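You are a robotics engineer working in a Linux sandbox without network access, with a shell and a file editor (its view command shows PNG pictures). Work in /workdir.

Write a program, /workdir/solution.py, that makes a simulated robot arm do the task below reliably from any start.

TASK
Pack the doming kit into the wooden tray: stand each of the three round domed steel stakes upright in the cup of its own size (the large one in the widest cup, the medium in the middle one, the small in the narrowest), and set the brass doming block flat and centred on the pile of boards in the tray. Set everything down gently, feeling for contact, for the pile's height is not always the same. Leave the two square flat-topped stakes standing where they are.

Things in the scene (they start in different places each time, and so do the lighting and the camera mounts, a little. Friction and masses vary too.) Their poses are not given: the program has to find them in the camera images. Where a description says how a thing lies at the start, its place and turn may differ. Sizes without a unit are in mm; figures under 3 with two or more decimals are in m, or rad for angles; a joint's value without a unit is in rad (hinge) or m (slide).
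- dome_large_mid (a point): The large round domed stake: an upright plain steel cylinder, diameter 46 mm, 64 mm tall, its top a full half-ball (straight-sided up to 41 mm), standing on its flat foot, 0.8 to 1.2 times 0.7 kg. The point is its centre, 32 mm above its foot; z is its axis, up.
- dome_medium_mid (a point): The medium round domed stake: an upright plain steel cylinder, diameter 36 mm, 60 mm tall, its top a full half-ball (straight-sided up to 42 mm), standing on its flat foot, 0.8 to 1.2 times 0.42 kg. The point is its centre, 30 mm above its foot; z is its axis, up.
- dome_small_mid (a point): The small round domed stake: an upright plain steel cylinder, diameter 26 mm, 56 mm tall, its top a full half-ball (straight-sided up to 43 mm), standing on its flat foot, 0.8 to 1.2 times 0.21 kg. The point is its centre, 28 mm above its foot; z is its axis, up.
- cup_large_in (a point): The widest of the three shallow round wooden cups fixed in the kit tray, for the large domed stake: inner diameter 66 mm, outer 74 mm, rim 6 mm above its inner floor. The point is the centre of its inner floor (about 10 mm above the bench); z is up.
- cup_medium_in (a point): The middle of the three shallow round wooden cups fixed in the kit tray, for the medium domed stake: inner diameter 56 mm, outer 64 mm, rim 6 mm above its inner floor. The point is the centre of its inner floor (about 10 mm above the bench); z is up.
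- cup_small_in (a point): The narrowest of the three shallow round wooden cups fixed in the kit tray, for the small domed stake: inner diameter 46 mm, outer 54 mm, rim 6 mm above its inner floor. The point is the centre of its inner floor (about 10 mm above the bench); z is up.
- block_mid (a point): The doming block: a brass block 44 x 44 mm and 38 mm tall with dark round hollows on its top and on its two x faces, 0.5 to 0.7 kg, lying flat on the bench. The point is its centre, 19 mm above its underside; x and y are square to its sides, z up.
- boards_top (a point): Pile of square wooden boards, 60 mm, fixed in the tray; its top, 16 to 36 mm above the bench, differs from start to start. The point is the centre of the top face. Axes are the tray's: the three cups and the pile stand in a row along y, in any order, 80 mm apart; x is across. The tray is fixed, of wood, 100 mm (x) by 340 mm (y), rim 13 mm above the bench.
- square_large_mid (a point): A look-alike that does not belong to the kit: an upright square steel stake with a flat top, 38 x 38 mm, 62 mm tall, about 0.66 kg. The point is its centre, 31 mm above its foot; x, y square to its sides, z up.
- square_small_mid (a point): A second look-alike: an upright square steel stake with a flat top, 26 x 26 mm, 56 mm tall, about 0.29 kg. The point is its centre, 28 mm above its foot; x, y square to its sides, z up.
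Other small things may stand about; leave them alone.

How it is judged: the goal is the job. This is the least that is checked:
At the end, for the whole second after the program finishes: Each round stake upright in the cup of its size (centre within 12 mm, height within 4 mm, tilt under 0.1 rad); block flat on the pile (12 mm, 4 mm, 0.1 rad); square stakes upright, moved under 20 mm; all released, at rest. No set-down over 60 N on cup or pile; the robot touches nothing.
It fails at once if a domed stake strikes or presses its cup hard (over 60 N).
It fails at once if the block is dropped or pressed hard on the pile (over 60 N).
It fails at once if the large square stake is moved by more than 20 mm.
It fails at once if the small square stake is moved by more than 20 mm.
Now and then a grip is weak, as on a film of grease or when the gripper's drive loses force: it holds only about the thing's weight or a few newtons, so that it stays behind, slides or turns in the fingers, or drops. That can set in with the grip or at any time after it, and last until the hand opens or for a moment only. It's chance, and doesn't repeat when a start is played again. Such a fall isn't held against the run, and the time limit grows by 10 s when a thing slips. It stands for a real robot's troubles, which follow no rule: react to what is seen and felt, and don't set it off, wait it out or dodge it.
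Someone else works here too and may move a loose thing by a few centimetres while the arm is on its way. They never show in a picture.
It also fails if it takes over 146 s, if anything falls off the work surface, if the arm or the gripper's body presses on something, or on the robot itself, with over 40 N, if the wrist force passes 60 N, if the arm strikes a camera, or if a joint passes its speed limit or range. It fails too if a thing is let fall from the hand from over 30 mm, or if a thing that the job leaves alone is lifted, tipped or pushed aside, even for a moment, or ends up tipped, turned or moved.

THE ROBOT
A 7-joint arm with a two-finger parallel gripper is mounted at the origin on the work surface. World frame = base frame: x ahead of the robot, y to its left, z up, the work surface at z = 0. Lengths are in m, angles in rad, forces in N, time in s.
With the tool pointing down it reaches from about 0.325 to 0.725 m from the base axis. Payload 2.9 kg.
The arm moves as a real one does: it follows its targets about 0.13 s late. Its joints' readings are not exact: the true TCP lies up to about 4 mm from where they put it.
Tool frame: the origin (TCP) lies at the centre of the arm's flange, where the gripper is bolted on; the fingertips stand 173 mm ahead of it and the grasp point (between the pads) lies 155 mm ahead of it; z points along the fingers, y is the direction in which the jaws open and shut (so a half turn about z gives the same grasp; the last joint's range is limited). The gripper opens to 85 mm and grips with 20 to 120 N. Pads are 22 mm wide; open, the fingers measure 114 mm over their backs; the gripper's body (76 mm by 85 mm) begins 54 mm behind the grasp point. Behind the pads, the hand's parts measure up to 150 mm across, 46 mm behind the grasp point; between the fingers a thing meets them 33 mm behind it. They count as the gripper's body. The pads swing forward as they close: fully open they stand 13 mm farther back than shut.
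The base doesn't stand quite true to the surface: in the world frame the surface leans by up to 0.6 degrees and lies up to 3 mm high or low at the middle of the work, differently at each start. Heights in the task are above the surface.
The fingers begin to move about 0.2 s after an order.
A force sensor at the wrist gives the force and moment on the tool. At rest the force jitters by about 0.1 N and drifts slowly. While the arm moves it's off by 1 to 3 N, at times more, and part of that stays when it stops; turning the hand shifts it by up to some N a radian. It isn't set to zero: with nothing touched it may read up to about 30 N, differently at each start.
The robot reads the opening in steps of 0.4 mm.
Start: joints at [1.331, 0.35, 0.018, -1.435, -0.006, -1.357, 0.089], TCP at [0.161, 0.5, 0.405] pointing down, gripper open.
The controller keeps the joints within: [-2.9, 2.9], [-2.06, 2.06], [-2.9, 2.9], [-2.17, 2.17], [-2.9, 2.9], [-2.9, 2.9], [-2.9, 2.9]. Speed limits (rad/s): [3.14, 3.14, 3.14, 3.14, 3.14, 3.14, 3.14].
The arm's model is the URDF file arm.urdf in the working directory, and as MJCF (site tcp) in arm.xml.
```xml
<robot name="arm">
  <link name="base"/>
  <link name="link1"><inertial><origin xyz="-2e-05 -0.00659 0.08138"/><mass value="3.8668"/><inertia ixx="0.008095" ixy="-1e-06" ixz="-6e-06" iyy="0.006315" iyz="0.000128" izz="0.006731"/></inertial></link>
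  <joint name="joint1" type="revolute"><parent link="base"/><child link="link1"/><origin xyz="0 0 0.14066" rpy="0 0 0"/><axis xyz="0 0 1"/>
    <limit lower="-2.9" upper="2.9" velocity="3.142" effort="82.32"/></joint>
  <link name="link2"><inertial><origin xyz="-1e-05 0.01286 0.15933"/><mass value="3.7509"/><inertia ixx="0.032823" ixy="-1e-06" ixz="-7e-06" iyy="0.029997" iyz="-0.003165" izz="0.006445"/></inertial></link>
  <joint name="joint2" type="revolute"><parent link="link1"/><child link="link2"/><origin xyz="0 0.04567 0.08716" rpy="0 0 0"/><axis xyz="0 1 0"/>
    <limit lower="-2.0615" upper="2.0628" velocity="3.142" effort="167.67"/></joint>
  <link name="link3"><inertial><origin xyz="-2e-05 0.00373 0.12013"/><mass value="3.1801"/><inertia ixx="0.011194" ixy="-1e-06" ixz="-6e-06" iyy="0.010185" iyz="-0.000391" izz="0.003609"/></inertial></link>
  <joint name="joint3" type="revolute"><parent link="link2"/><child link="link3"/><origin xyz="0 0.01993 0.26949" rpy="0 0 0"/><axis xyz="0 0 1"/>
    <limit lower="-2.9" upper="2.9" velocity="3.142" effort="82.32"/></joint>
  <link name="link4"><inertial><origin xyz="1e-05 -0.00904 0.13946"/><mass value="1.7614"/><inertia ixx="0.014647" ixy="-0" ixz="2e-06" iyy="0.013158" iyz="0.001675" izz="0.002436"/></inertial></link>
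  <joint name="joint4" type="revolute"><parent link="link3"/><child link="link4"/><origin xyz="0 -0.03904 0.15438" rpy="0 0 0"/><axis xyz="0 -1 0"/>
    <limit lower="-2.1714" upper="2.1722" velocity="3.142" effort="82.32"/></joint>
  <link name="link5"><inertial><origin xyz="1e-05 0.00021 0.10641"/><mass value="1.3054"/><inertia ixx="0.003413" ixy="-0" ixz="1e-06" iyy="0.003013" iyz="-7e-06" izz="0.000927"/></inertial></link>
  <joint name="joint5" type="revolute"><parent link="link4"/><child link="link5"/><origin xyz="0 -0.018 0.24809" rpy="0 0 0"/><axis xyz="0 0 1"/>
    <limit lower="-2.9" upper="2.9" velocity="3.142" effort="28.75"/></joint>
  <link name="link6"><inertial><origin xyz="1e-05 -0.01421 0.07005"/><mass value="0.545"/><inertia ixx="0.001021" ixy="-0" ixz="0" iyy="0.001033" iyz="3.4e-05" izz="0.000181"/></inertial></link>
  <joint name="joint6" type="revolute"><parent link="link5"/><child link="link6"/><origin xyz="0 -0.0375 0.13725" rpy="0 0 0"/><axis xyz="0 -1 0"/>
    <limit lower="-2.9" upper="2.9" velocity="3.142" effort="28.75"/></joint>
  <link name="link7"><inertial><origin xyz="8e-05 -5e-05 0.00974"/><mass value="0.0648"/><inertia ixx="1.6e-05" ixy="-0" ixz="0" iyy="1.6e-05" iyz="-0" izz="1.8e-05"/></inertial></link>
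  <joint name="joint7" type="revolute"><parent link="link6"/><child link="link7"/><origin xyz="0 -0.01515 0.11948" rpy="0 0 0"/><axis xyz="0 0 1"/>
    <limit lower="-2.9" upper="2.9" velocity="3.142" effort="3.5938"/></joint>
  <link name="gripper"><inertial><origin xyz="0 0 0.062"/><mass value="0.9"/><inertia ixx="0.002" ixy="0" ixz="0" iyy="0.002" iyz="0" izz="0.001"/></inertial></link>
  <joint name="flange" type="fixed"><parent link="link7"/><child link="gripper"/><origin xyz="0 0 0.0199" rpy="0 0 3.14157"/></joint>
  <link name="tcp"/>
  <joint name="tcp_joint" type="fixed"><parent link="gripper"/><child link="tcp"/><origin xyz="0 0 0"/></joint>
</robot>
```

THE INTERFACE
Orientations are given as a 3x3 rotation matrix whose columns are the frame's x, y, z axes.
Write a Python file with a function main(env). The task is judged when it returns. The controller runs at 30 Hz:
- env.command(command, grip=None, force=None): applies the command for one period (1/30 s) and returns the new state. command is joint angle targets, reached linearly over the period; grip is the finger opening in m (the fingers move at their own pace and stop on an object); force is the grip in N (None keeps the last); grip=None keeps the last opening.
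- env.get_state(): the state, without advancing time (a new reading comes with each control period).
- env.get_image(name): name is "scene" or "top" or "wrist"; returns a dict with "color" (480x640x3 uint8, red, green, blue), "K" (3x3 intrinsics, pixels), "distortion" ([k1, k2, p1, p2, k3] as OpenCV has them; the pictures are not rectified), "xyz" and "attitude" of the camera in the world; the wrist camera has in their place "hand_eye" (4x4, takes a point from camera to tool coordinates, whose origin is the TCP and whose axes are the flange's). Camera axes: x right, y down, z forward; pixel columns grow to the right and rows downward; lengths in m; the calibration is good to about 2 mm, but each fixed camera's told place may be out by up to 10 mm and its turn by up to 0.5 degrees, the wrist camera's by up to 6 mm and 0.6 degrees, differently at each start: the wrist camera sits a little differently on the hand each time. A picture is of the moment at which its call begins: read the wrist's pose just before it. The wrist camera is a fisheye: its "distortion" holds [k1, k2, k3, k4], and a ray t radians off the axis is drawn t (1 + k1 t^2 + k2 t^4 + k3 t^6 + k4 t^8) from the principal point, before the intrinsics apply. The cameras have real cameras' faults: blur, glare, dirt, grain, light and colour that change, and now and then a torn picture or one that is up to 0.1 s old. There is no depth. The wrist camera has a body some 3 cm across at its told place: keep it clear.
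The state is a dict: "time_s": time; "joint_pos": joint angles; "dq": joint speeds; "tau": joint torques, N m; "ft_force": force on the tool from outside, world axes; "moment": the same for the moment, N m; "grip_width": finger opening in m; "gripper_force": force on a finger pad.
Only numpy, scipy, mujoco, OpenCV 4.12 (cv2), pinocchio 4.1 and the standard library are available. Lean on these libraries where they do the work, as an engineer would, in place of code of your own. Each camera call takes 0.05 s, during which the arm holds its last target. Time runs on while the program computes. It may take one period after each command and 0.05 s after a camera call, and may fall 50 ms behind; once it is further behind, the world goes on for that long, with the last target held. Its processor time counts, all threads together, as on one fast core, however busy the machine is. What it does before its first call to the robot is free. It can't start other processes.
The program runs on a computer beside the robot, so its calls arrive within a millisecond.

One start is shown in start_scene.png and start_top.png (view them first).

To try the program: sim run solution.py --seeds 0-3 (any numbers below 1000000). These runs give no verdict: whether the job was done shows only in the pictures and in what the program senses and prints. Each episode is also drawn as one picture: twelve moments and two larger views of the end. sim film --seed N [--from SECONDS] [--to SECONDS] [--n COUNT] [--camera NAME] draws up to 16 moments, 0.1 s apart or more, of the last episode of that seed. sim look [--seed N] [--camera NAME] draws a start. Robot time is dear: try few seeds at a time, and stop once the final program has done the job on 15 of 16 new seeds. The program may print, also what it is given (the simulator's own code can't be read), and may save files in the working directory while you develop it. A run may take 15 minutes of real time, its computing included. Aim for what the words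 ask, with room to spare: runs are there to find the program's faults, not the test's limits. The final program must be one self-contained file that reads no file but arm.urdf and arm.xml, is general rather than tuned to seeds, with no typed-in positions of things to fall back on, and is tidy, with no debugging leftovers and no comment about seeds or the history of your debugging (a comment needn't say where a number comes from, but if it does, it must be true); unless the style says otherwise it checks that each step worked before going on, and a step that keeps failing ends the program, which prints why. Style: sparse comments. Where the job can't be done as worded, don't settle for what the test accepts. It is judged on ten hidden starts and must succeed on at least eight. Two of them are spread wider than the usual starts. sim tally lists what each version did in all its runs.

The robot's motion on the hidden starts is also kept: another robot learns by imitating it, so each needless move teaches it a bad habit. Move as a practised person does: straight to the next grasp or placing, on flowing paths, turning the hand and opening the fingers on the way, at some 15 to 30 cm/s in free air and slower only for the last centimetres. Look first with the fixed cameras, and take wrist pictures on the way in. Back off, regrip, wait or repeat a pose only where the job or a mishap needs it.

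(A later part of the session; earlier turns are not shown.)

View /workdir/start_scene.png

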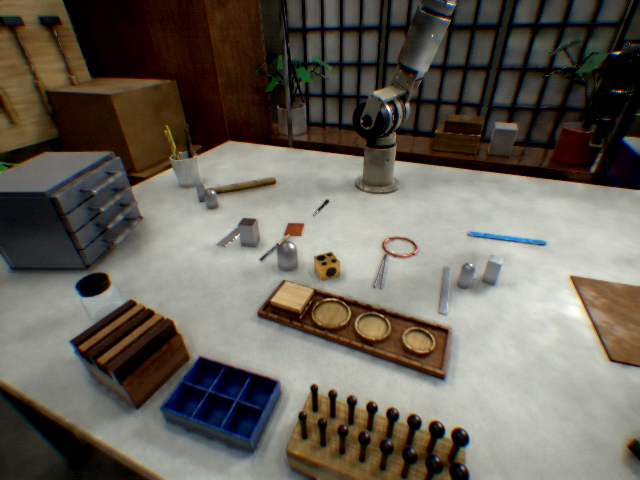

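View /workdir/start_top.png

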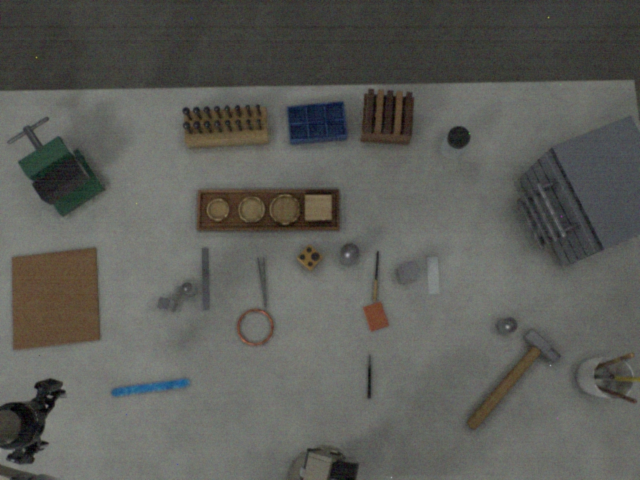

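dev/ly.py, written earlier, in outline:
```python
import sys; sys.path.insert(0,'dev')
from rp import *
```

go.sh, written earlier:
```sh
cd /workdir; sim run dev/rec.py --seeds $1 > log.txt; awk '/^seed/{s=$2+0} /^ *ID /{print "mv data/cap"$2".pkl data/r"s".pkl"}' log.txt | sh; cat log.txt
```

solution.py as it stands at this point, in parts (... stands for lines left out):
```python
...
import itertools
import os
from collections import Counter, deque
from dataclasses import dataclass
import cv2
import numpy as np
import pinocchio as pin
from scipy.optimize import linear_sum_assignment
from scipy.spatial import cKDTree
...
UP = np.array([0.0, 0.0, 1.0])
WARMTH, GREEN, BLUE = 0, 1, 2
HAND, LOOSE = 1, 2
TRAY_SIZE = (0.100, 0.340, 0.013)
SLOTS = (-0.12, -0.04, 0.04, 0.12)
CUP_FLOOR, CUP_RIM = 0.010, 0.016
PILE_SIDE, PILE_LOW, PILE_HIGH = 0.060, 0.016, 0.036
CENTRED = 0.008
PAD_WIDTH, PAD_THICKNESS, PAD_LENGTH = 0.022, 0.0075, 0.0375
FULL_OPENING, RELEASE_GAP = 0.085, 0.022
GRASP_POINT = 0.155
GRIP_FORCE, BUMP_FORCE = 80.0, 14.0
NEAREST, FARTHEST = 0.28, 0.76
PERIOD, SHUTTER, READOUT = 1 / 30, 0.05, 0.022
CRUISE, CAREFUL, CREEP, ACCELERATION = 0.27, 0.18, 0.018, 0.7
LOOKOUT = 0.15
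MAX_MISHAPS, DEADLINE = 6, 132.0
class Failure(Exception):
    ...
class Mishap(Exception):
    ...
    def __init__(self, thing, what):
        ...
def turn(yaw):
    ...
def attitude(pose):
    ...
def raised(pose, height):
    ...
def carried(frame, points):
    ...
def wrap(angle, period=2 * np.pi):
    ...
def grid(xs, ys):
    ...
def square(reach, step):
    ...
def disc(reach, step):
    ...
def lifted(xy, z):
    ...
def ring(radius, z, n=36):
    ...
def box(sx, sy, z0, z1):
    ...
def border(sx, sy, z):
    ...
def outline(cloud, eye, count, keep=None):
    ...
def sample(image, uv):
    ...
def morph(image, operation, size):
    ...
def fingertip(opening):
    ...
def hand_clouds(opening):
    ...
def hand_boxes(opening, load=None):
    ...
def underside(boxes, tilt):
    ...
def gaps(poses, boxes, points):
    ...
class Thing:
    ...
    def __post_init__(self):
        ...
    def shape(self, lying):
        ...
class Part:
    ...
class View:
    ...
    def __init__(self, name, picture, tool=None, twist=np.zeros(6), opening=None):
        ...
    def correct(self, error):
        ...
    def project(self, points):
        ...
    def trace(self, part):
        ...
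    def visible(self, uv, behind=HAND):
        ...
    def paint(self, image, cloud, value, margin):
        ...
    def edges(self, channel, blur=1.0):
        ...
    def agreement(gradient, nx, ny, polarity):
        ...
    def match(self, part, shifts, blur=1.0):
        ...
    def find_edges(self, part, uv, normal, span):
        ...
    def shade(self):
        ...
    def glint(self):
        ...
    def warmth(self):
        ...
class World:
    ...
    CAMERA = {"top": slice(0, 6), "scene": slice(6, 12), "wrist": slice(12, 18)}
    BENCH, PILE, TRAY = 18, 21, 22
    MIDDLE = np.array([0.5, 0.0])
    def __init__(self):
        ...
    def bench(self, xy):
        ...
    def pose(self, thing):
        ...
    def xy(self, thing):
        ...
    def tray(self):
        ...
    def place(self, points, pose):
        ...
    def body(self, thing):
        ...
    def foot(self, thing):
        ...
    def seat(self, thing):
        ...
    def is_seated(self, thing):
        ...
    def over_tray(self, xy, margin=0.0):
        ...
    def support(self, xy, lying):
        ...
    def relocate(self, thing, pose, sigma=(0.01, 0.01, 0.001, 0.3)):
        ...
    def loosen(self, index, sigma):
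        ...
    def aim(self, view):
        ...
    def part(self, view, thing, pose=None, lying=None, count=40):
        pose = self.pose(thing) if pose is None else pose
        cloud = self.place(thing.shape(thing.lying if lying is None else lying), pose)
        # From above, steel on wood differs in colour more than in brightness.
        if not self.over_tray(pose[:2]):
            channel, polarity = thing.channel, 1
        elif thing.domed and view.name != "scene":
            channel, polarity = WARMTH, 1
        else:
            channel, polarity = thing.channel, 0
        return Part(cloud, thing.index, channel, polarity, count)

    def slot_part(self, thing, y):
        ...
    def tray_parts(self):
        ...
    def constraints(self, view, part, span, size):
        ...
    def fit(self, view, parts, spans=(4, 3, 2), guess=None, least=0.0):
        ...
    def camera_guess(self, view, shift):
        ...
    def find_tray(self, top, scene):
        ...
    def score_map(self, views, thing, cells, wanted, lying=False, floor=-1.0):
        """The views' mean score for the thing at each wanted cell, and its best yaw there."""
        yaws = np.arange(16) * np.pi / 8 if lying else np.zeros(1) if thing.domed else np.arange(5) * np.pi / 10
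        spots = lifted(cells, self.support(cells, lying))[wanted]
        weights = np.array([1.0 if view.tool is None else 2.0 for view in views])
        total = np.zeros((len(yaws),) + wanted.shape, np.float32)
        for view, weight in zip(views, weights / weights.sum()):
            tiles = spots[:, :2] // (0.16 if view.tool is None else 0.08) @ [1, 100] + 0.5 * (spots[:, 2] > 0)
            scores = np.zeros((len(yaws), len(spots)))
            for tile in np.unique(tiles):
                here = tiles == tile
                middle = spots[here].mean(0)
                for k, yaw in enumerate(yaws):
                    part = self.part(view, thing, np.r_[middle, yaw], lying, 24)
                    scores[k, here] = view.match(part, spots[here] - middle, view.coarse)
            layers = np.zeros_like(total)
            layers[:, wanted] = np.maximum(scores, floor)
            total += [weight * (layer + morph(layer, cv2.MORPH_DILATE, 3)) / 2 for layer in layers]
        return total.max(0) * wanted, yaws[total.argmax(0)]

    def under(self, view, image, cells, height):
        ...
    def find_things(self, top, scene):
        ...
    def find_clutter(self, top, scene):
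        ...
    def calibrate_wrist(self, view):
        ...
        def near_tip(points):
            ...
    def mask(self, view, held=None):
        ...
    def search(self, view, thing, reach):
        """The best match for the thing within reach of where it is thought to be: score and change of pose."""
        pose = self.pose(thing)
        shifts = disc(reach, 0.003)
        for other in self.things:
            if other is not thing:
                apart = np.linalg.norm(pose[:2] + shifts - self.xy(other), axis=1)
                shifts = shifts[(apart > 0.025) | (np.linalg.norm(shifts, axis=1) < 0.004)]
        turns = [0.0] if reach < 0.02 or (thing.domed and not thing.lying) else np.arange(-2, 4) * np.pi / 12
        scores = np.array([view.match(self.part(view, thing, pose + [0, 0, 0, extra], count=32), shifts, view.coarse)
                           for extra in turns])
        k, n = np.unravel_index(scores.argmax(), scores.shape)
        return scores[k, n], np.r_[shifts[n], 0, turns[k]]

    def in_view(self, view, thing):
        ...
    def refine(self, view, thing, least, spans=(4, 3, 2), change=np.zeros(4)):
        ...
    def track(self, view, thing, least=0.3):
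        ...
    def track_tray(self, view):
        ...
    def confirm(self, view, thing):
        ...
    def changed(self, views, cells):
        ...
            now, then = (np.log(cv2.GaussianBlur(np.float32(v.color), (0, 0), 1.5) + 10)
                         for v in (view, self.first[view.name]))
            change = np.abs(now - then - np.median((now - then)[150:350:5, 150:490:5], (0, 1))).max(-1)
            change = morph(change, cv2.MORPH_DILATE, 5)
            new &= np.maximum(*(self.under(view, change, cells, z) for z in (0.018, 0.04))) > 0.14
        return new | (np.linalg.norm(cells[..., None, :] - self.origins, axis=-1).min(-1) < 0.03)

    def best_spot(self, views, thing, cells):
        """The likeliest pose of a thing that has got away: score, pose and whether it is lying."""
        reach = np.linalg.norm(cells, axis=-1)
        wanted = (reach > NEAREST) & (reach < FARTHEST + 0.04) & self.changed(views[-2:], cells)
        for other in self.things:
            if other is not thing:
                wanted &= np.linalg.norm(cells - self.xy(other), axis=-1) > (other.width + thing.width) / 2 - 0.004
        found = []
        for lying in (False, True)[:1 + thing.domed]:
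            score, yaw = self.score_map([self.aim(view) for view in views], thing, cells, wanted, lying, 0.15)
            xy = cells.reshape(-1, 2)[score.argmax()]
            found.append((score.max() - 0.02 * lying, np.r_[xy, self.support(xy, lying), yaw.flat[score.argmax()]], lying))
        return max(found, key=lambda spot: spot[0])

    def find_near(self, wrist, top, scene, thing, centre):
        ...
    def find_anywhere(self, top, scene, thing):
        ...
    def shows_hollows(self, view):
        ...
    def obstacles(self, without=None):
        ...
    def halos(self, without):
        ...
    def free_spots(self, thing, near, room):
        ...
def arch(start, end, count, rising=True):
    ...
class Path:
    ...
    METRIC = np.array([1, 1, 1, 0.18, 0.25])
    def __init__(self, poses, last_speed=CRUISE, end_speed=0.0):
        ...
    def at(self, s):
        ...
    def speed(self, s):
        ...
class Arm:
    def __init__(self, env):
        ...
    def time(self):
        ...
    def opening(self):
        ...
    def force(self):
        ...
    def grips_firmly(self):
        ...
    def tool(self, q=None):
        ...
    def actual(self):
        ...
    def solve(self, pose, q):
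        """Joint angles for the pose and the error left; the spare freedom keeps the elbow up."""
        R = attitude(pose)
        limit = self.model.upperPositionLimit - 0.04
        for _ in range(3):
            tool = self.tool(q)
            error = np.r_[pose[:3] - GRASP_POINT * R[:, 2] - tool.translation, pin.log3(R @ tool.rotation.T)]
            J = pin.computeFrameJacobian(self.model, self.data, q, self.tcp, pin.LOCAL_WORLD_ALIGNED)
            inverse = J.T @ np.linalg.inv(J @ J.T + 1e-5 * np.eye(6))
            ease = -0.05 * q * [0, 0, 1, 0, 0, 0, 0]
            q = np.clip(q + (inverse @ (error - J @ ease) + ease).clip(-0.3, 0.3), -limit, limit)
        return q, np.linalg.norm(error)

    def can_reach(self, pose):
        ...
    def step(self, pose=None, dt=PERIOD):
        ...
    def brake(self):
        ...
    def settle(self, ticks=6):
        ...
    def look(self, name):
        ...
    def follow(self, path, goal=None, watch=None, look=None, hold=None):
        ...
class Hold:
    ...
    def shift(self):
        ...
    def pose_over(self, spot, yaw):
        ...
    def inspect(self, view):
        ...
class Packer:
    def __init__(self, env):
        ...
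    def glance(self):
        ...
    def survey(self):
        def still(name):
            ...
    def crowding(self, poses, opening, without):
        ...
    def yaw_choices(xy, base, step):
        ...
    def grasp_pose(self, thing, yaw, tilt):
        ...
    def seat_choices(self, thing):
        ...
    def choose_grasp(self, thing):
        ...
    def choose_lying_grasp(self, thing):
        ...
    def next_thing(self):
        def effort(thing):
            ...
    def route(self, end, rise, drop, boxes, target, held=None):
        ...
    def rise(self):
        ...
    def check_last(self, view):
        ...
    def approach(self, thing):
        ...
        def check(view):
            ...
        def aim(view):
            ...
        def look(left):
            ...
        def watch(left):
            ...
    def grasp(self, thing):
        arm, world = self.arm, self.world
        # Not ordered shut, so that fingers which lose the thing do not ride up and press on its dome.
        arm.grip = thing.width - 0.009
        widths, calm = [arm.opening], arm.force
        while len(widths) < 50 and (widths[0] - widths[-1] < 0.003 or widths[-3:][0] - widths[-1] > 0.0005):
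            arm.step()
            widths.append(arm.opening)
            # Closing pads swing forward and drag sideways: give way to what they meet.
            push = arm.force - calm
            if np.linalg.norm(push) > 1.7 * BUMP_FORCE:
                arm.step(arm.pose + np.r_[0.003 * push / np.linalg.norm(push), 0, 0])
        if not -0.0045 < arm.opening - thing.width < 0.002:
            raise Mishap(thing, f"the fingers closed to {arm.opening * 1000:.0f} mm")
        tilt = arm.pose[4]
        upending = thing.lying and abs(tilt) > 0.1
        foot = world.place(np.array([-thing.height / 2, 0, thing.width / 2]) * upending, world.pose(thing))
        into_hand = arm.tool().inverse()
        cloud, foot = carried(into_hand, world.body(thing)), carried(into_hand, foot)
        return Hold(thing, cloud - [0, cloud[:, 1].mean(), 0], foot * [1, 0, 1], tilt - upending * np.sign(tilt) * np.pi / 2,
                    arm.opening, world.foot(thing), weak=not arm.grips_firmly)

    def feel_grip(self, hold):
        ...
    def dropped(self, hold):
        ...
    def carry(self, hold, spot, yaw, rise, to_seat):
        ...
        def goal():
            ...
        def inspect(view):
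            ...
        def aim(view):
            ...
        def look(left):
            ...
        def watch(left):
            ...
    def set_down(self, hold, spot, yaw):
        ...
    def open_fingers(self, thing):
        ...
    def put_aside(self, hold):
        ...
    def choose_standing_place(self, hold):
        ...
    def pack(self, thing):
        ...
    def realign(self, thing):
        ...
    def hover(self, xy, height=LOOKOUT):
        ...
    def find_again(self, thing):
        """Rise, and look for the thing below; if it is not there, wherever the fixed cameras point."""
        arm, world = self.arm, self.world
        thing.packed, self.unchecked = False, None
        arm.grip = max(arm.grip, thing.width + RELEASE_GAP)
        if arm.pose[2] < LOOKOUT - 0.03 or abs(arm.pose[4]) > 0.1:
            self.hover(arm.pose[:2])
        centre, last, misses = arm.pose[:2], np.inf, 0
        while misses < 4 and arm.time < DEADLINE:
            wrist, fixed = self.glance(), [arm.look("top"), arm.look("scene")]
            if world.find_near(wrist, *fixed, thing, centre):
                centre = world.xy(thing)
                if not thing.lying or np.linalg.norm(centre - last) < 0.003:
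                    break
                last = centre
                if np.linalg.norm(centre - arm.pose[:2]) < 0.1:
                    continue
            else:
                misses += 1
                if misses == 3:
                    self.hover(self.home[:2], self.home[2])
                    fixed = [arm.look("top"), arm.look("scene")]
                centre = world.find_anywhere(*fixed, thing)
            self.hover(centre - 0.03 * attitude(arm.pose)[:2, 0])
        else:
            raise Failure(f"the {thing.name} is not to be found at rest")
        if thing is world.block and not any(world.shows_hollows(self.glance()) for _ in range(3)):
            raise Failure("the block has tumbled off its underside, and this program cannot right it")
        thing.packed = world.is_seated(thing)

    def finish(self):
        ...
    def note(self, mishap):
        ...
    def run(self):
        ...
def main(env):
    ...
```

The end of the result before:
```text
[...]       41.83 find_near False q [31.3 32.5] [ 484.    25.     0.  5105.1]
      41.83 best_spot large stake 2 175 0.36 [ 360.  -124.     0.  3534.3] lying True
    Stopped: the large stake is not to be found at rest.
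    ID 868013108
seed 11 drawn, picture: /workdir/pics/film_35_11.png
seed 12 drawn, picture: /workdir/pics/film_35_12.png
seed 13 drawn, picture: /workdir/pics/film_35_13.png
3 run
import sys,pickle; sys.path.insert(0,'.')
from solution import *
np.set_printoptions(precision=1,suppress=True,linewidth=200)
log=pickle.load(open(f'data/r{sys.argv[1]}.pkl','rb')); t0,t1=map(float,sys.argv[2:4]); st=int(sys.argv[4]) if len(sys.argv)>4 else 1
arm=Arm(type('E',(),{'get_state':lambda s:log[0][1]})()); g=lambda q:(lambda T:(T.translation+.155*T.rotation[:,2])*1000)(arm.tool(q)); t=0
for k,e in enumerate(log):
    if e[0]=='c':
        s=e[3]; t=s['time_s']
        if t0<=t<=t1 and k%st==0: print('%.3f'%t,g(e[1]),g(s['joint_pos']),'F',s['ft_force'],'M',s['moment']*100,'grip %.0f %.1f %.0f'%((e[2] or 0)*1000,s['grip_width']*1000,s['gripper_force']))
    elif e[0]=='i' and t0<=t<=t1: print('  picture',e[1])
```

```bash
cd /workdir && sim film --seed 13 --from 4 --to 19 --n 16
```

```text
picture: /workdir/pics/part_2_13.png
```

View /workdir/pics/part_2_13.png

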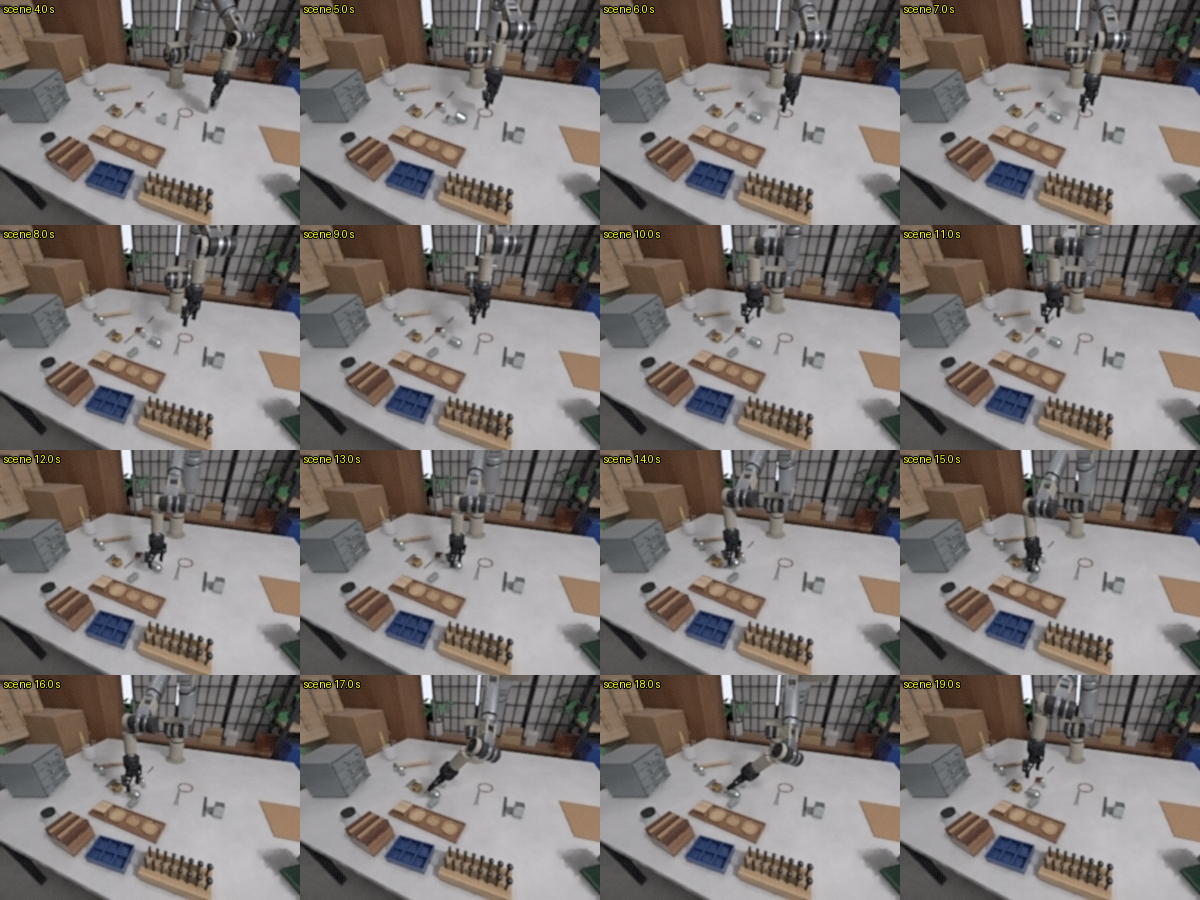

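```bash
cd /workdir && cp solution.py dev/sol_v6.py && python - <<'E'
s=open('solution.py').read()
def rep(a,b):
    global s
    assert s.count(a)==1,a
    s=s.replace(a,b)
rep('''        cloud = self.place(thing.shape(thing.lying if lying is None else lying), pose)
        # From above, steel on wood differs in colour more than in brightness.
        if not self.over_tray(pose[:2]):
            channel, polarity = thing.channel, 1
''','''        lying = thing.lying if lying is None else lying
        cloud = self.place(thing.shape(lying), pose)
        # From above, a lying stake may be lighter than its shadow, and steel on wood differs mainly in colour.
        if not self.over_tray(pose[:2]):
            channel, polarity = thing.channel, int(not lying or view.name == "scene")
''')
rep('''        weights = np.array([1.0 if view.tool is None else 2.0 for view in views])
        total = np.zeros((len(yaws),) + wanted.shape, np.float32)
        for view, weight in zip(views, weights / weights.sum()):
''','''        total = np.zeros((len(yaws),) + wanted.shape, np.float32)
        for view in views:
''')
rep("total += [weight * (layer + morph(layer, cv2.MORPH_DILATE, 3)) / 2 for layer in layers]\n        return total.max(0) * wanted,",
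    "total += [(layer + morph(layer, cv2.MORPH_DILATE, 3)) / 2 for layer in layers]\n        return total.max(0) * wanted / len(views),")
rep('''        shifts = disc(reach, 0.003)
        for other''','''        shifts = disc(reach, 0.0015 if thing.lying and reach < 0.02 else 0.003)
        for other''')
rep('''    def best_spot(self''','''    def polish(self, views, thing, pose, lying):
        """The best fine match near a rough pose: score, pose and whether it is lying, which may be either way round."""
        shifts = disc(0.0105, 0.0015)
        turns = np.arange(-2, 3) * 0.1 if lying or not thing.domed else np.zeros(1)
        turns = np.r_[turns, turns + np.pi] if lying else turns
        weights = [0.5 if view.name == "top" else 1.0 for view in views]
        scores = np.average([[view.match(self.part(view, thing, pose + [0, 0, 0, extra], lying), shifts).clip(0.15)
                              for extra in turns] for view in views], 0, weights)
        k, n = np.unravel_index(scores.argmax(), scores.shape)
        return scores[k, n] - 0.03 * lying, pose + np.r_[shifts[n], 0, turns[k]], lying

    def best_spot(self''')
rep('''            xy = cells.reshape(-1, 2)[score.argmax()]
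            found.append((score.max() - 0.02 * lying, np.r_[xy, self.support(xy, lying), yaw.flat[score.argmax()]], lying))
''','''            for _ in range(3):
                xy = cells.reshape(-1, 2)[score.argmax()]
                rough = np.r_[xy, self.support(xy, lying), yaw.flat[score.argmax()]]
                found.append(self.polish(views, thing, rough, lying) if score.max() > 0 else (0.0, rough, lying))
                score[np.linalg.norm(cells - xy, axis=-1) < 0.012] = 0
''')
rep('''        return Hold(thing, cloud - [0, cloud[:, 1].mean(), 0], foot * [1, 0, 1], tilt - upending * np.sign(tilt) * np.pi / 2,
                    arm.opening''','''        tilt -= upending * np.sign(tilt) * np.pi / 2
        return Hold(thing, cloud - [0, cloud[:, 1].mean(), 0], foot * [1, 0, 1], tilt,
                    arm.opening''')
open('solution.py','w').write(s)
E
cat > dev/ly3.py <<'E'
import sys,time; sys.path.insert(0,'dev')
from ly import *
for r,k,t0,t1 in ((12,0,5,8),(12,1,16,29),(13,0,4,45),(11,3,5,8)):
    for p,w,vs,st in triples(r,t0,t1):
        t=w.kit[k]; o='%d %.1f'%(r,st['time_s'])
        if vs[0].name!='wrist': continue
        c=(vs[0].tool.translation+.155*vs[0].tool.rotation[:,2])[:2]; a=time.process_time()
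        for reach in (.05,.15):
            s,pose,l=w.best_spot(vs,t,c+square(reach,.003)); o+=' | %.2f %s %.2f %d'%(s,(pose[:2]*1000).round(),wrap(pose[3]),l)
        o+=' t%.2f'%(time.process_time()-a); x=w.x.copy(),w.P.copy()
        o+=' near %s %s'%(w.find_near(*vs,t,c),w.pose(t)*1000); w.x,w.P=x
        s,pose,l=w.best_spot(vs[1:],t,grid(np.arange(0.1, FARTHEST + 0.04, 0.004), np.arange(-0.62, 0.62, 0.004))); o+=' any %.2f %s %.2f %d'%(s,(pose[:2]*1000).round(),wrap(pose[3]),l)
        print(o)
E
OMP_NUM_THREADS=1 python dev/ly3.py
```

```text
12 5.3 | 0.30 [617. 212.] 0.39 1 | 0.27 [620. 209.] 0.79 1 t0.85 near False [620.45 209.4    0.   785.4 ] any 0.32 [606. 207.] -2.85 1
12 7.4 | 0.20 [589. 199.] -2.46 1 | 0.48 [628. 229.] 0.00 0 t0.73 near True [627.98 228.4   -0.34  10.11] any 0.47 [630. 229.] 0.00 0
12 16.6 | 0.35 [611.  20.] -0.10 1 | 0.35 [611.  20.] -0.10 1 t0.69 near True [ 610.15   19.04    0.02 -138.59] any 0.36 [611.  23.] -0.19 1
12 18.4 | 0.33 [610.  16.] -0.19 1 | 0.33 [610.  16.] -0.19 1 t0.91 near True [ 609.67   16.5    -0.19 6140.86] any 0.26 [ 427. -166.] 0.00 0
12 19.9 | 0.34 [610.  16.] -0.20 1 | 0.36 [610.  16.] -0.19 1 t1.01 near True [ 609.73   16.41   -0.23 6133.15] any 0.27 [703. 123.] 0.00 0
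12 27.6 | 0.33 [610.  17.] -0.19 1 | 0.33 [610.  17.] -0.19 1 t1.23 near True [ 609.79   16.49   -0.21 6136.56] any 0.27 [703. 123.] 0.00 0
13 4.7 | 0.25 [424. 166.] 0.00 0 | 0.25 [424. 166.] 0.00 0 t1.10 near False [327.8  325.96   0.22  19.16] any 0.31 [409. 152.] 0.79 1
13 7.9 | 0.00 [371. 117.] 0.00 0 | 0.45 [470.  27.] 1.38 1 t0.52 near True [ 469.85   27.31   -0.34 1371.9 ] any 0.48 [472.  28.] 1.38 1
13 10.0 | 0.42 [470.  29.] 1.38 1 | 0.42 [470.  29.] 1.38 1 t0.66 near True [ 470.     28.35   -0.24 1377.79] any 0.39 [472.  28.] 1.38 1
13 10.5 | 0.44 [470.  28.] 1.38 1 | 0.44 [470.  28.] 1.38 1 t0.68 near True [ 470.05   28.41   -0.29 1378.89] any 0.38 [472.  28.] 1.38 1
13 19.7 | 0.35 [527. -68.] 1.57 1 | 0.35 [527. -68.] 1.57 1 t1.02 near True [ 526.37  -67.76   -0.1  1592.14] any 0.32 [528. -70.] 1.67 1
13 20.4 | 0.34 [527. -67.] 1.57 1 | 0.34 [527. -67.] 1.57 1 t0.86 near True [ 526.48  -67.26   -0.05 1593.16] any 0.32 [528. -70.] 1.67 1
13 29.0 | 0.18 [540. -36.] 0.00 0 | 0.44 [483.  26.] -1.28 1 t0.63 near True [ 482.7    25.2    -0.42 4981.88] any 0.41 [484.  27.] -1.28 1
13 30.8 | 0.41 [482.  23.] -1.28 1 | 0.41 [482.  23.] -1.28 1 t0.61 near True [ 481.82   23.17   -0.74 4984.26] any 0.40 [484.  26.] -1.28 1
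13 33.2 | 0.00 [ 338. -147.] 0.00 0 | 0.29 [483.  26.] -1.28 1 t0.39 near False [ 483.14   25.87    0.   5005.09] any 0.41 [484.  27.] -1.28 1
13 35.4 | 0.41 [481.  23.] -1.28 1 | 0.41 [481.  23.] -1.28 1 t0.61 near True [ 481.87   23.2    -0.72 4985.67] any 0.41 [484.  26.] -1.38 1
13 41.8 | 0.40 [483.  23.] -1.28 1 | 0.40 [483.  23.] -1.28 1 t0.93 near True [ 482.18   23.11   -0.68 4982.68] any 0.39 [484.  26.] -1.38 1
11 6.4 | 0.16 [608. 120.] 0.10 0 | 0.45 [609. 178.] 0.00 0 t0.26 near True [609.78 180.03  -0.09  16.36] any 0.54 [606. 176.] 0.00 0
```

```bash
cd /workdir && python - <<'E'
s=open('solution.py').read()
a='''            self.hover(arm.pose[:2])
        centre, last'''
assert s.count(a)==1
s=s.replace(a,'''            self.hover(arm.pose[:2])
        else:
            arm.settle(15)
        centre, last''')
open('solution.py','w').write(s)
E
awk 'length>120{print FILENAME":"NR}' solution.py
echo "{'v':1,'drops':[(2,0.7,0.12),(4,0.9,0.12)]}" > dev/cfg.txt; sh dev/go.sh 14-17 | cut -c1-170
```

```text
seed 14: ran (57.19 s, 3.64 s of it while the program computed)
  peaks (forces smoothed over 0.04 s; joint_speed as a share of its limit): {'wrist_N': 14.97, 'joint_speed': 0.47}
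  printed:
      4.28 grasp block 42.4 foot [ -0.4  -0.  184.9] yaw 1.66 tilt 0.00 crowd [0.] gap 70
      7.03 set_down err [0.7 0.7 3.8] inhand [0. 0. 0.] yaw 1.69 crowd [0.]
      7.45 confirm wrist block True [0.41] q0.55 off [ 1.1 -1.1]
      9.35 grasp medium stake 33.7 foot [ -0.5  -0.  191.8] yaw 0.64 tilt 0.00 crowd [0.3] gap 17
       TEST DROP at 10.02
    10.3 s, medium stake: slipped out of the fingers
      11.00 best_spot medium stake 3 35 0.21 [664.7  20.3  10.    0. ] lying False
      11.00 best_spot medium stake 3 101 0.39 [ 528.2   -9.7    0.  2748.9] lying True
      11.00 find_near False q [71.1 71.3] [ 528.2   -9.7    0.  2748.9]
      11.00 best_spot medium stake 2 175 0.51 [ 528.    -8.     0.  2748.9] lying True
      14.17 best_spot medium stake 3 35 0.42 [ 510.   -51.5    0.  2748.9] lying True
      14.17 find_near True q [45.4 66.6] [ 509.5  -51.     0.1 2713.2]
      14.53 best_spot medium stake 3 35 0.45 [ 509.5  -51.     0.  2748.9] lying True
      14.53 find_near True q [49.7 66.8] [ 509.3  -51.3    0.1 2715.7]
      14.53 choose_lying_grasp [-42.6  -0.  431.9]
      17.05 grasp medium stake 33.3 foot [ -6.    0.  182.5] yaw -0.43 tilt 0.00 crowd [0.] gap 43
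      19.88 set_down err [-0.  -0.2 -0.9] inhand [0. 0. 0.] yaw -1.68 crowd [0.]
      19.88 choose_lying_grasp [-167.7   -0.   400. ]
      21.58 grasp medium stake 33.3 foot [ -5.    0.  182.5] yaw -1.67 tilt 0.00 crowd [0.] gap 47
       TEST DROP at 22.45
    22.6 s, medium stake: slipped out of the fingers
      23.87 best_spot medium stake 3 35 0.48 [ 514.5  -60.2    0.  1470.8] lying True
      23.87 find_near True q [61.7 64.6] [ 513.8  -60.3   -0.2 1457.4]
      24.25 best_spot medium stake 3 35 0.47 [ 512.3  -60.3    0.  1470.8] lying True
      24.25 find_near True q [60.4 58. ] [ 512.8  -60.1   -0.5 1459.8]
      24.25 choose_lying_grasp [-168.2   -0.   400.1]
      26.12 grasp medium stake 33.3 foot [ -5.    0.  182.5] yaw -1.68 tilt 0.00 crowd [0.] gap 48
      27.46 set_down err [ 0.9 -2.4 12.4] inhand [0. 0. 0.] yaw -1.70 crowd [0.]
      27.46 choose_lying_grasp [-169.6   -0.   400. ]
      29.09 grasp medium stake 33.3 foot [ -4.7   0.  182.5] yaw -1.69 tilt 0.00 crowd [0.] gap 48
      31.06 set_down err [ 0.  -0.6 -0.6] inhand [0. 0. 0.] yaw -1.71 crowd [0.]
      31.06 choose_lying_grasp [-171.1  -79.   274.6]
      33.86 grasp medium stake 33.7 foot [ 14.3   0.  179. ] yaw -1.71 tilt -0.79 crowd [2.2] gap 11
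      37.79 set_down err [0.3 0.5 2.6] inhand [0. 0. 0.] yaw -1.72 crowd [0.]
      40.56 grasp medium stake 34.1 foot [ -1.2   0.  191.5] yaw -1.72 tilt 0.00 crowd [0.] gap 52
      43.31 set_down err [ 0.4  0.4 -3.2] inhand [0. 0. 0.] yaw -1.72 crowd [0.1]
      43.73 confirm wrist medium stake False [0.27] q0.26 off [0.7 0.5]
      44.01 confirm wrist medium stake True [0.39] q0.38 off [0.1 0.4]
      46.29 grasp small stake 23.0 foot [ -0.    0.  191.5] yaw -1.72 tilt 0.00 crowd [0.] gap 25
      47.26 track_tray False [659.4 -41.6   1.1 112. ] [17.   0.   0.  74.5  0. ]
      48.62 set_down err [ 0.6  1.7 -1.6] inhand [0. 0. 0.] yaw -1.72 crowd [0.]
      49.04 confirm wrist small stake True [0.36] q0.31 off [0.2 4.1]
      51.39 grasp large stake 43.6 foot [ -0.3   0.  193.8] yaw -1.72 tilt 0.00 crowd [0.] gap 1000
      54.77 set_down err [ 1.3 -0.3 -2.3] inhand [0. 0. 0.] yaw -1.72 crowd [0.]
      55.59 confirm wrist large stake True [0.42] q0.43 off [0.4 0.1]
      55.59 confirm wrist medium stake False [0.21] q0.43 off [0.  0.1]
      55.59 confirm wrist small stake True [0.57] q0.54 off [ 2.2 -3.2]
      55.59 confirm wrist block True [0.42] q0.52 off [1.3 3.7]
      55.71 confirm scene medium stake True [0.5] q0.54 off [ 0.5 -0.2]
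    The kit is packed.
    ID 1606060820
seed 15: ran (50.08 s, 2.7 s of it while the program computed)
  peaks (forces smoothed over 0.04 s; joint_speed as a share of its limit): {'wrist_N': 15.49, 'joint_speed': 0.51}
  printed:
      3.67 grasp block 42.4 foot [ -0.1   0.  184.8] yaw -0.10 tilt 0.00 crowd [0.] gap 1000
      7.16 set_down err [0.5 0.4 4.6] inhand [5. 0. 0.] yaw -0.14 crowd [0.]
      7.58 confirm wrist block True [0.49] q0.62 off [-3.3  3.1]
      9.74 grasp large stake 43.6 foot [ -0.9  -0.  193.9] yaw 0.65 tilt 0.00 crowd [0.] gap 23
       TEST DROP at 10.41
    10.7 s, large stake: slipped out of the fingers
      11.62 best_spot large stake 3 35 0.54 [549.8 -47.7   0.    0. ] lying False
      11.62 find_near True q [64.9 68.7] [549.7 -47.4   0.3  78.2]
      13.35 grasp large stake 43.6 foot [ -0.4  -0.  193.8] yaw 0.79 tilt 0.00 crowd [0.] gap 22
      15.65 set_down err [ 0.5 -0.6 -0.3] inhand [0. 0. 0.] yaw 0.91 crowd [0.]
      16.07 confirm wrist large stake True [0.42] q0.42 off [-0.2  0.1]
      18.30 grasp medium stake 33.7 foot [  0.1  -0.  191.6] yaw 0.91 tilt 0.00 crowd [0.] gap 101
       TEST DROP at 19.17
    19.5 s, medium stake: slipped out of the fingers
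      20.35 best_spot medium stake 3 35 0.17 [ 610.5 -134.6    0.     0. ] lying False
      20.35 best_spot medium stake 3 101 0.41 [ 535.5  -31.1    0.  3141.6] lying True
      20.35 find_near False q [28.6 32. ] [ 535.5  -31.1    0.  3141.6]
      20.35 best_spot medium stake 2 175 0.52 [ 536.   -29.5    0.  3141.6] lying True
      22.63 best_spot medium stake 3 35 0.42 [549.5  30.5   0.    0. ] lying True
      22.63 find_near True q [37.4 67.9] [548.6  30.4   0.1 -11.7]
      22.96 best_spot medium stake 3 35 0.50 [ 536.6   30.4    0.  3141.6] lying True
      22.96 find_near True q [59.1 71.4] [ 537.1   30.7   -0.1 3123.9]
      23.29 best_spot medium stake 3 35 0.50 [ 537.1   30.7    0.  3141.6] lying True
      23.29 find_near True q [59.4 70.5] [ 537.2   31.3   -0.  3122.6]
      23.29 choose_lying_grasp [ -1.9  -0.  427.9]
      25.74 grasp medium stake 33.3 foot [ -5.8   0.  182.5] yaw -0.02 tilt 0.00 crowd [0.] gap 64
      28.77 set_down err [ 0.2 -0.2 -1. ] inhand [0. 0. 0.] yaw -1.51 crowd [0.]
      28.77 choose_lying_grasp [-151.5  -79.     0. ]
      31.59 grasp medium stake 33.7 foot [ 14.3   0.  179.2] yaw -1.51 tilt -0.79 crowd [0.] gap 27
      35.59 set_down err [0.2 1.1 1.5] inhand [0. 0. 0.] yaw -1.52 crowd [0.]
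      38.36 grasp medium stake 33.7 foot [  0.    0.  191.6] yaw -1.52 tilt 0.00 crowd [0.] gap 34
      40.98 set_down err [ 0.7  0.1 -1.3] inhand [0. 0. 0.] yaw -1.45 crowd [0.]
      41.39 confirm wrist medium stake True [0.3] q0.33 off [1.  0.8]
      44.38 grasp small stake 23.0 foot [  0.    0.  191.6] yaw -1.71 tilt 0.00 crowd [0.1] gap 55
      47.73 set_down err [-0.  -0.1 -0.5] inhand [0. 0. 0.] yaw -1.71 crowd [0.]
      48.51 confirm wrist large stake True [0.52] q0.52 off [0.3 1.3]
      48.51 confirm wrist medium stake False [0.25] q0.52 off [0.9 0.5]
      48.51 confirm wrist small stake True [0.35] q0.37 off [ 0.3 -0.7]
      48.51 confirm wrist block True [0.39] q0.57 off [-2.2  2.9]
      48.62 confirm scene medium stake True [0.5] q0.52 off [ 0.5 -0.4]
    The kit is packed.
    ID 211856130
seed 16: ran (61.94 s, 2.17 s of it while the program computed)
  peaks (forces smoothed over 0.04 s; joint_speed as a share of its limit): {'wrist_N': 10.22, 'joint_speed': 0.47}; upsets: ['dome_large was moved 20 mm at 49.8 s']
  printed:
      4.16 grasp block 42.8 foot [ -1.1   0.  184.8] yaw -0.26 tilt 0.00 crowd [0.3] gap 27
      7.81 set_down err [ 1.  -0.6  0.3] inhand [0. 0. 0.] yaw -0.04 crowd [0.1]
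      8.22 confirm wrist block True [0.49] q0.46 off [ 7.  -0.6]
      10.12 grasp medium stake 33.7 foot [ -0.9  -0.  191.7] yaw 0.22 tilt 0.00 crowd [0.] gap 43
       TEST DROP at 10.76
    11.0 s, medium stake: slipped out of the fingers
      11.96 best_spot medium stake 3 35 0.45 [ 549.4  -88.9    0.  3141.6] lying True
      11.96 find_near True q [60.2 72.2] [ 547.7  -88.2    0.2 3136.7]
      12.37 best_spot medium stake 3 35 0.54 [ 547.7  -88.2    0.  3141.6] lying True
      12.37 find_near True q [60.4 74.9] [ 547.6  -88.2    0.1 3138.6]
      12.37 choose_lying_grasp [ -0.3  -0.  406.6]
      14.49 grasp medium stake 33.7 foot [ -5.8  -0.  182.5] yaw -0.00 tilt 0.00 crowd [0.] gap 49
      17.43 set_down err [ 0.9 -0.2 -0.5] inhand [0. 0. 0.] yaw 1.38 crowd [0.]
      17.43 choose_lying_grasp [137.6  -0.  400.2]
      19.12 grasp medium stake 33.3 foot [ -5.   -0.  182.5] yaw 1.37 tilt 0.00 crowd [0.] gap 42
       TEST DROP at 19.96
    20.1 s, medium stake: slipped out of the fingers
      21.38 best_spot medium stake 3 35 0.49 [ 524.6 -107.1    0.  4419.7] lying True
      21.38 find_near True q [66.3 63.1] [ 524.9 -106.6    0.2 4476.3]
      21.76 best_spot medium stake 3 35 0.49 [ 524.9 -106.6    0.  4519.7] lying True
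      21.76 find_near True q [66.3 64.4] [ 524.9 -106.5    0.2 4476.2]
      21.76 choose_lying_grasp [133.5  -0.  400.8]
      23.67 grasp medium stake 33.3 foot [ -4.9  -0.  182.5] yaw 1.34 tilt 0.00 crowd [0.] gap 40
      25.60 set_down err [ 0.7 -0.5  0.2] inhand [0. 0. 0.] yaw 1.38 crowd [0.]
      25.60 choose_lying_grasp [137.9  -0.  400.8]
      27.30 grasp medium stake 33.3 foot [ -5.1  -0.  182.5] yaw 1.38 tilt 0.00 crowd [0.] gap 39
      29.70 set_down err [ 0.9 -0.2 -0.6] inhand [0. 0. 0.] yaw 1.38 crowd [0.]
      29.70 choose_lying_grasp [137.8 -79.   88.5]
      32.53 grasp medium stake 34.1 foot [ 14.5  -0.  179.2] yaw 1.38 tilt -0.79 crowd [0.8] gap 18
      36.97 set_down err [ 0.8 -1.   1.7] inhand [0. 0. 0.] yaw 1.29 crowd [0.]
      39.73 grasp medium stake 34.1 foot [  0.   -0.  191.6] yaw 1.29 tilt 0.00 crowd [0.2] gap 18
      42.55 set_down err [ 0.4 -0.6 -2.8] inhand [0. 0. 0.] yaw 1.26 crowd [0.2]
      42.97 confirm wrist medium stake True [0.32] q0.32 off [-0.3  1.6]
      45.42 grasp small stake 23.4 foot [  1.4  -0.  191.6] yaw 1.26 tilt 0.00 crowd [0.] gap 1000
      48.33 set_down err [ 0.6 -0.3 -3.8] inhand [0. 0. 0.] yaw 1.26 crowd [0.2]
      48.75 confirm wrist small stake True [0.39] q0.32 off [1.4 1.6]
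      50.63 track large stake True True [0.14, 0.58] q0.62 [ 398.  -423.2    0.9]
      52.13 grasp large stake 43.6 foot [ -0.1   0.  193.7] yaw 1.26 tilt 0.00 crowd [0.] gap 1000
      52.60 inspect -0.5 27 True
    52.7 s, large stake: slipped out of the fingers
      53.78 best_spot large stake 3 35 0.56 [ 396.8 -421.6    0.     0. ] lying False
      53.78 find_near True q [61.9 77.2] [ 397.2 -421.     0.6   -8.4]
      55.39 grasp large stake 43.6 foot [  0.2  -0.  193.8] yaw 1.26 tilt 0.00 crowd [0.] gap 1000
      59.61 set_down err [ 0.7  1.4 -0. ] inhand [0. 0. 0.] yaw 1.26 crowd [0.]
      60.42 confirm wrist large stake True [0.49] q0.43 off [-0.4  3.3]
      60.42 confirm wrist block True [0.29] q0.35 off [ 5.6 -1.1]
      60.48 confirm scene medium stake True [0.53] q0.56 off [0.7 2. ]
      60.48 confirm scene small stake True [0.31] q0.37 off [1.8 1.7]
    The kit is packed.
    ID 264564989
seed 17: ran (53.06 s, 3.48 s of it while the program computed)
  peaks (forces smoothed over 0.04 s; joint_speed as a share of its limit): {'wrist_N': 14.04, 'joint_speed': 0.37}
  printed:
      4.43 grasp medium stake 33.7 foot [ -2.8  -0.  191.7] yaw 1.52 tilt 0.00 crowd [0.] gap 19
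      7.52 set_down err [ 0.3 -0.4 -1. ] inhand [0. 0. 0.] yaw 1.53 crowd [0.]
      7.93 confirm wrist medium stake True [0.3] q0.36 off [0.4 0.5]
      9.88 grasp large stake 43.6 foot [  0.2  -0.  193.8] yaw 1.79 tilt 0.00 crowd [0.4] gap 20
       TEST DROP at 10.51
    10.8 s, large stake: slipped out of the fingers
      11.49 best_spot large stake 3 35 0.19 [ 564.7  -80.9    0.  7854. ] lying True
      11.49 best_spot large stake 3 101 0.32 [ 501.7  -53.9    0.  2163.5] lying True
      11.49 find_near True q [54.2 28. ] [ 501.7  -53.3   -0.1 2125.9]
      12.43 best_spot large stake 3 35 0.21 [ 444.7  -89.3    0.  5205.1] lying True
      12.43 best_spot large stake 3 101 0.29 [ 435.7  -90.8    0.  2156.2] lying True
      12.43 find_near True q [46.4 21.7] [ 435.   -90.8   -0.2 2160.2]
      14.85 best_spot large stake 3 35 0.38 [ 435.   -92.3    0.  2156.2] lying True
      14.85 find_near True q [63.4 31. ] [ 435.1  -92.    -0.3 2169. ]
      14.85 choose_lying_grasp [216.9   0.  635.3]
      16.89 grasp large stake 43.6 foot [  7.7  -0.  187.6] yaw 2.17 tilt 0.00 crowd [2.3] gap 46
      19.89 set_down err [ 0.4 -0.3 -0.7] inhand [0. 0. 0.] yaw 1.80 crowd [0.]
      19.89 choose_lying_grasp [179.6  79.    0. ]
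      22.74 grasp large stake 44.0 foot [-14.4  -0.  179.3] yaw 1.81 tilt 0.79 crowd [0.] gap 66
       TEST DROP at 23.61
    23.9 s, large stake: slipped out of the fingers
      25.19 best_spot large stake 3 35 0.39 [ 414.8  163.     0.  1770.8] lying True
      25.19 find_near True q [60.6 45.2] [ 414.1  163.3   -0.1 1804.7]
      25.62 best_spot large stake 3 35 0.38 [ 414.1  163.3    0.  1770.8] lying True
      25.62 find_near True q [59.3 45.2] [ 414.2  163.    -0.1 1804.7]
      25.62 choose_lying_grasp [180.5  79.    1.6]
      28.46 grasp large stake 43.6 foot [-14.4  -0.  179.2] yaw 1.81 tilt 0.79 crowd [0.] gap 135
      32.12 set_down err [0.  0.3 7.6] inhand [0. 0. 0.] yaw 1.96 crowd [0.]
      34.84 grasp large stake 43.6 foot [ -0.1  -0.  193.7] yaw 1.96 tilt 0.00 crowd [0.] gap 122
      35.86 track_tray False [646.1 -17.2   1.1 -42.4] [18.5 11.2  0.   0.  79.8]
      37.76 set_down err [ 1.1 -0.5 -1.7] inhand [0. 0. 0.] yaw 2.05 crowd [0.]
      38.17 confirm wrist large stake True [0.34] q0.34 off [ 1.  -0.7]
      40.23 grasp small stake 23.4 foot [  0.4  -0.  191.6] yaw 2.05 tilt 0.00 crowd [0.] gap 79
      42.91 set_down err [ 1.1 -0.4 -2.5] inhand [0. 0. 0.] yaw 2.05 crowd [0.]
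      43.33 confirm wrist small stake True [0.34] q0.31 off [ 1.2 -1.5]
      46.84 grasp block 42.8 foot [ -0.2  -0.  184.8] yaw -0.79 tilt 0.00 crowd [1.2] gap 1000
      50.79 set_down err [1.3 0.2 1.5] inhand [0. 0. 0.] yaw -1.61 crowd [0.]
      51.51 confirm wrist large stake True [0.65] q0.67 off [0.3 0.3]
      51.51 confirm wrist small stake True [0.41] q0.44 off [1.3 0.1]
      51.51 confirm wrist block True [0.44] q0.53 off [0.9 4. ]
      51.61 confirm scene medium stake True [0.44] q0.48 off [1. 2.]
    The kit is packed.
    ID 1088885647
seed 14 drawn, picture: /workdir/pics/film_39_14.png
seed 15 drawn, picture: /workdir/pics/film_39_15.png
seed 16 drawn, picture: /workdir/pics/film_39_16.png
seed 17 drawn, picture: /workdir/pics/film_39_17.png
4 run
```

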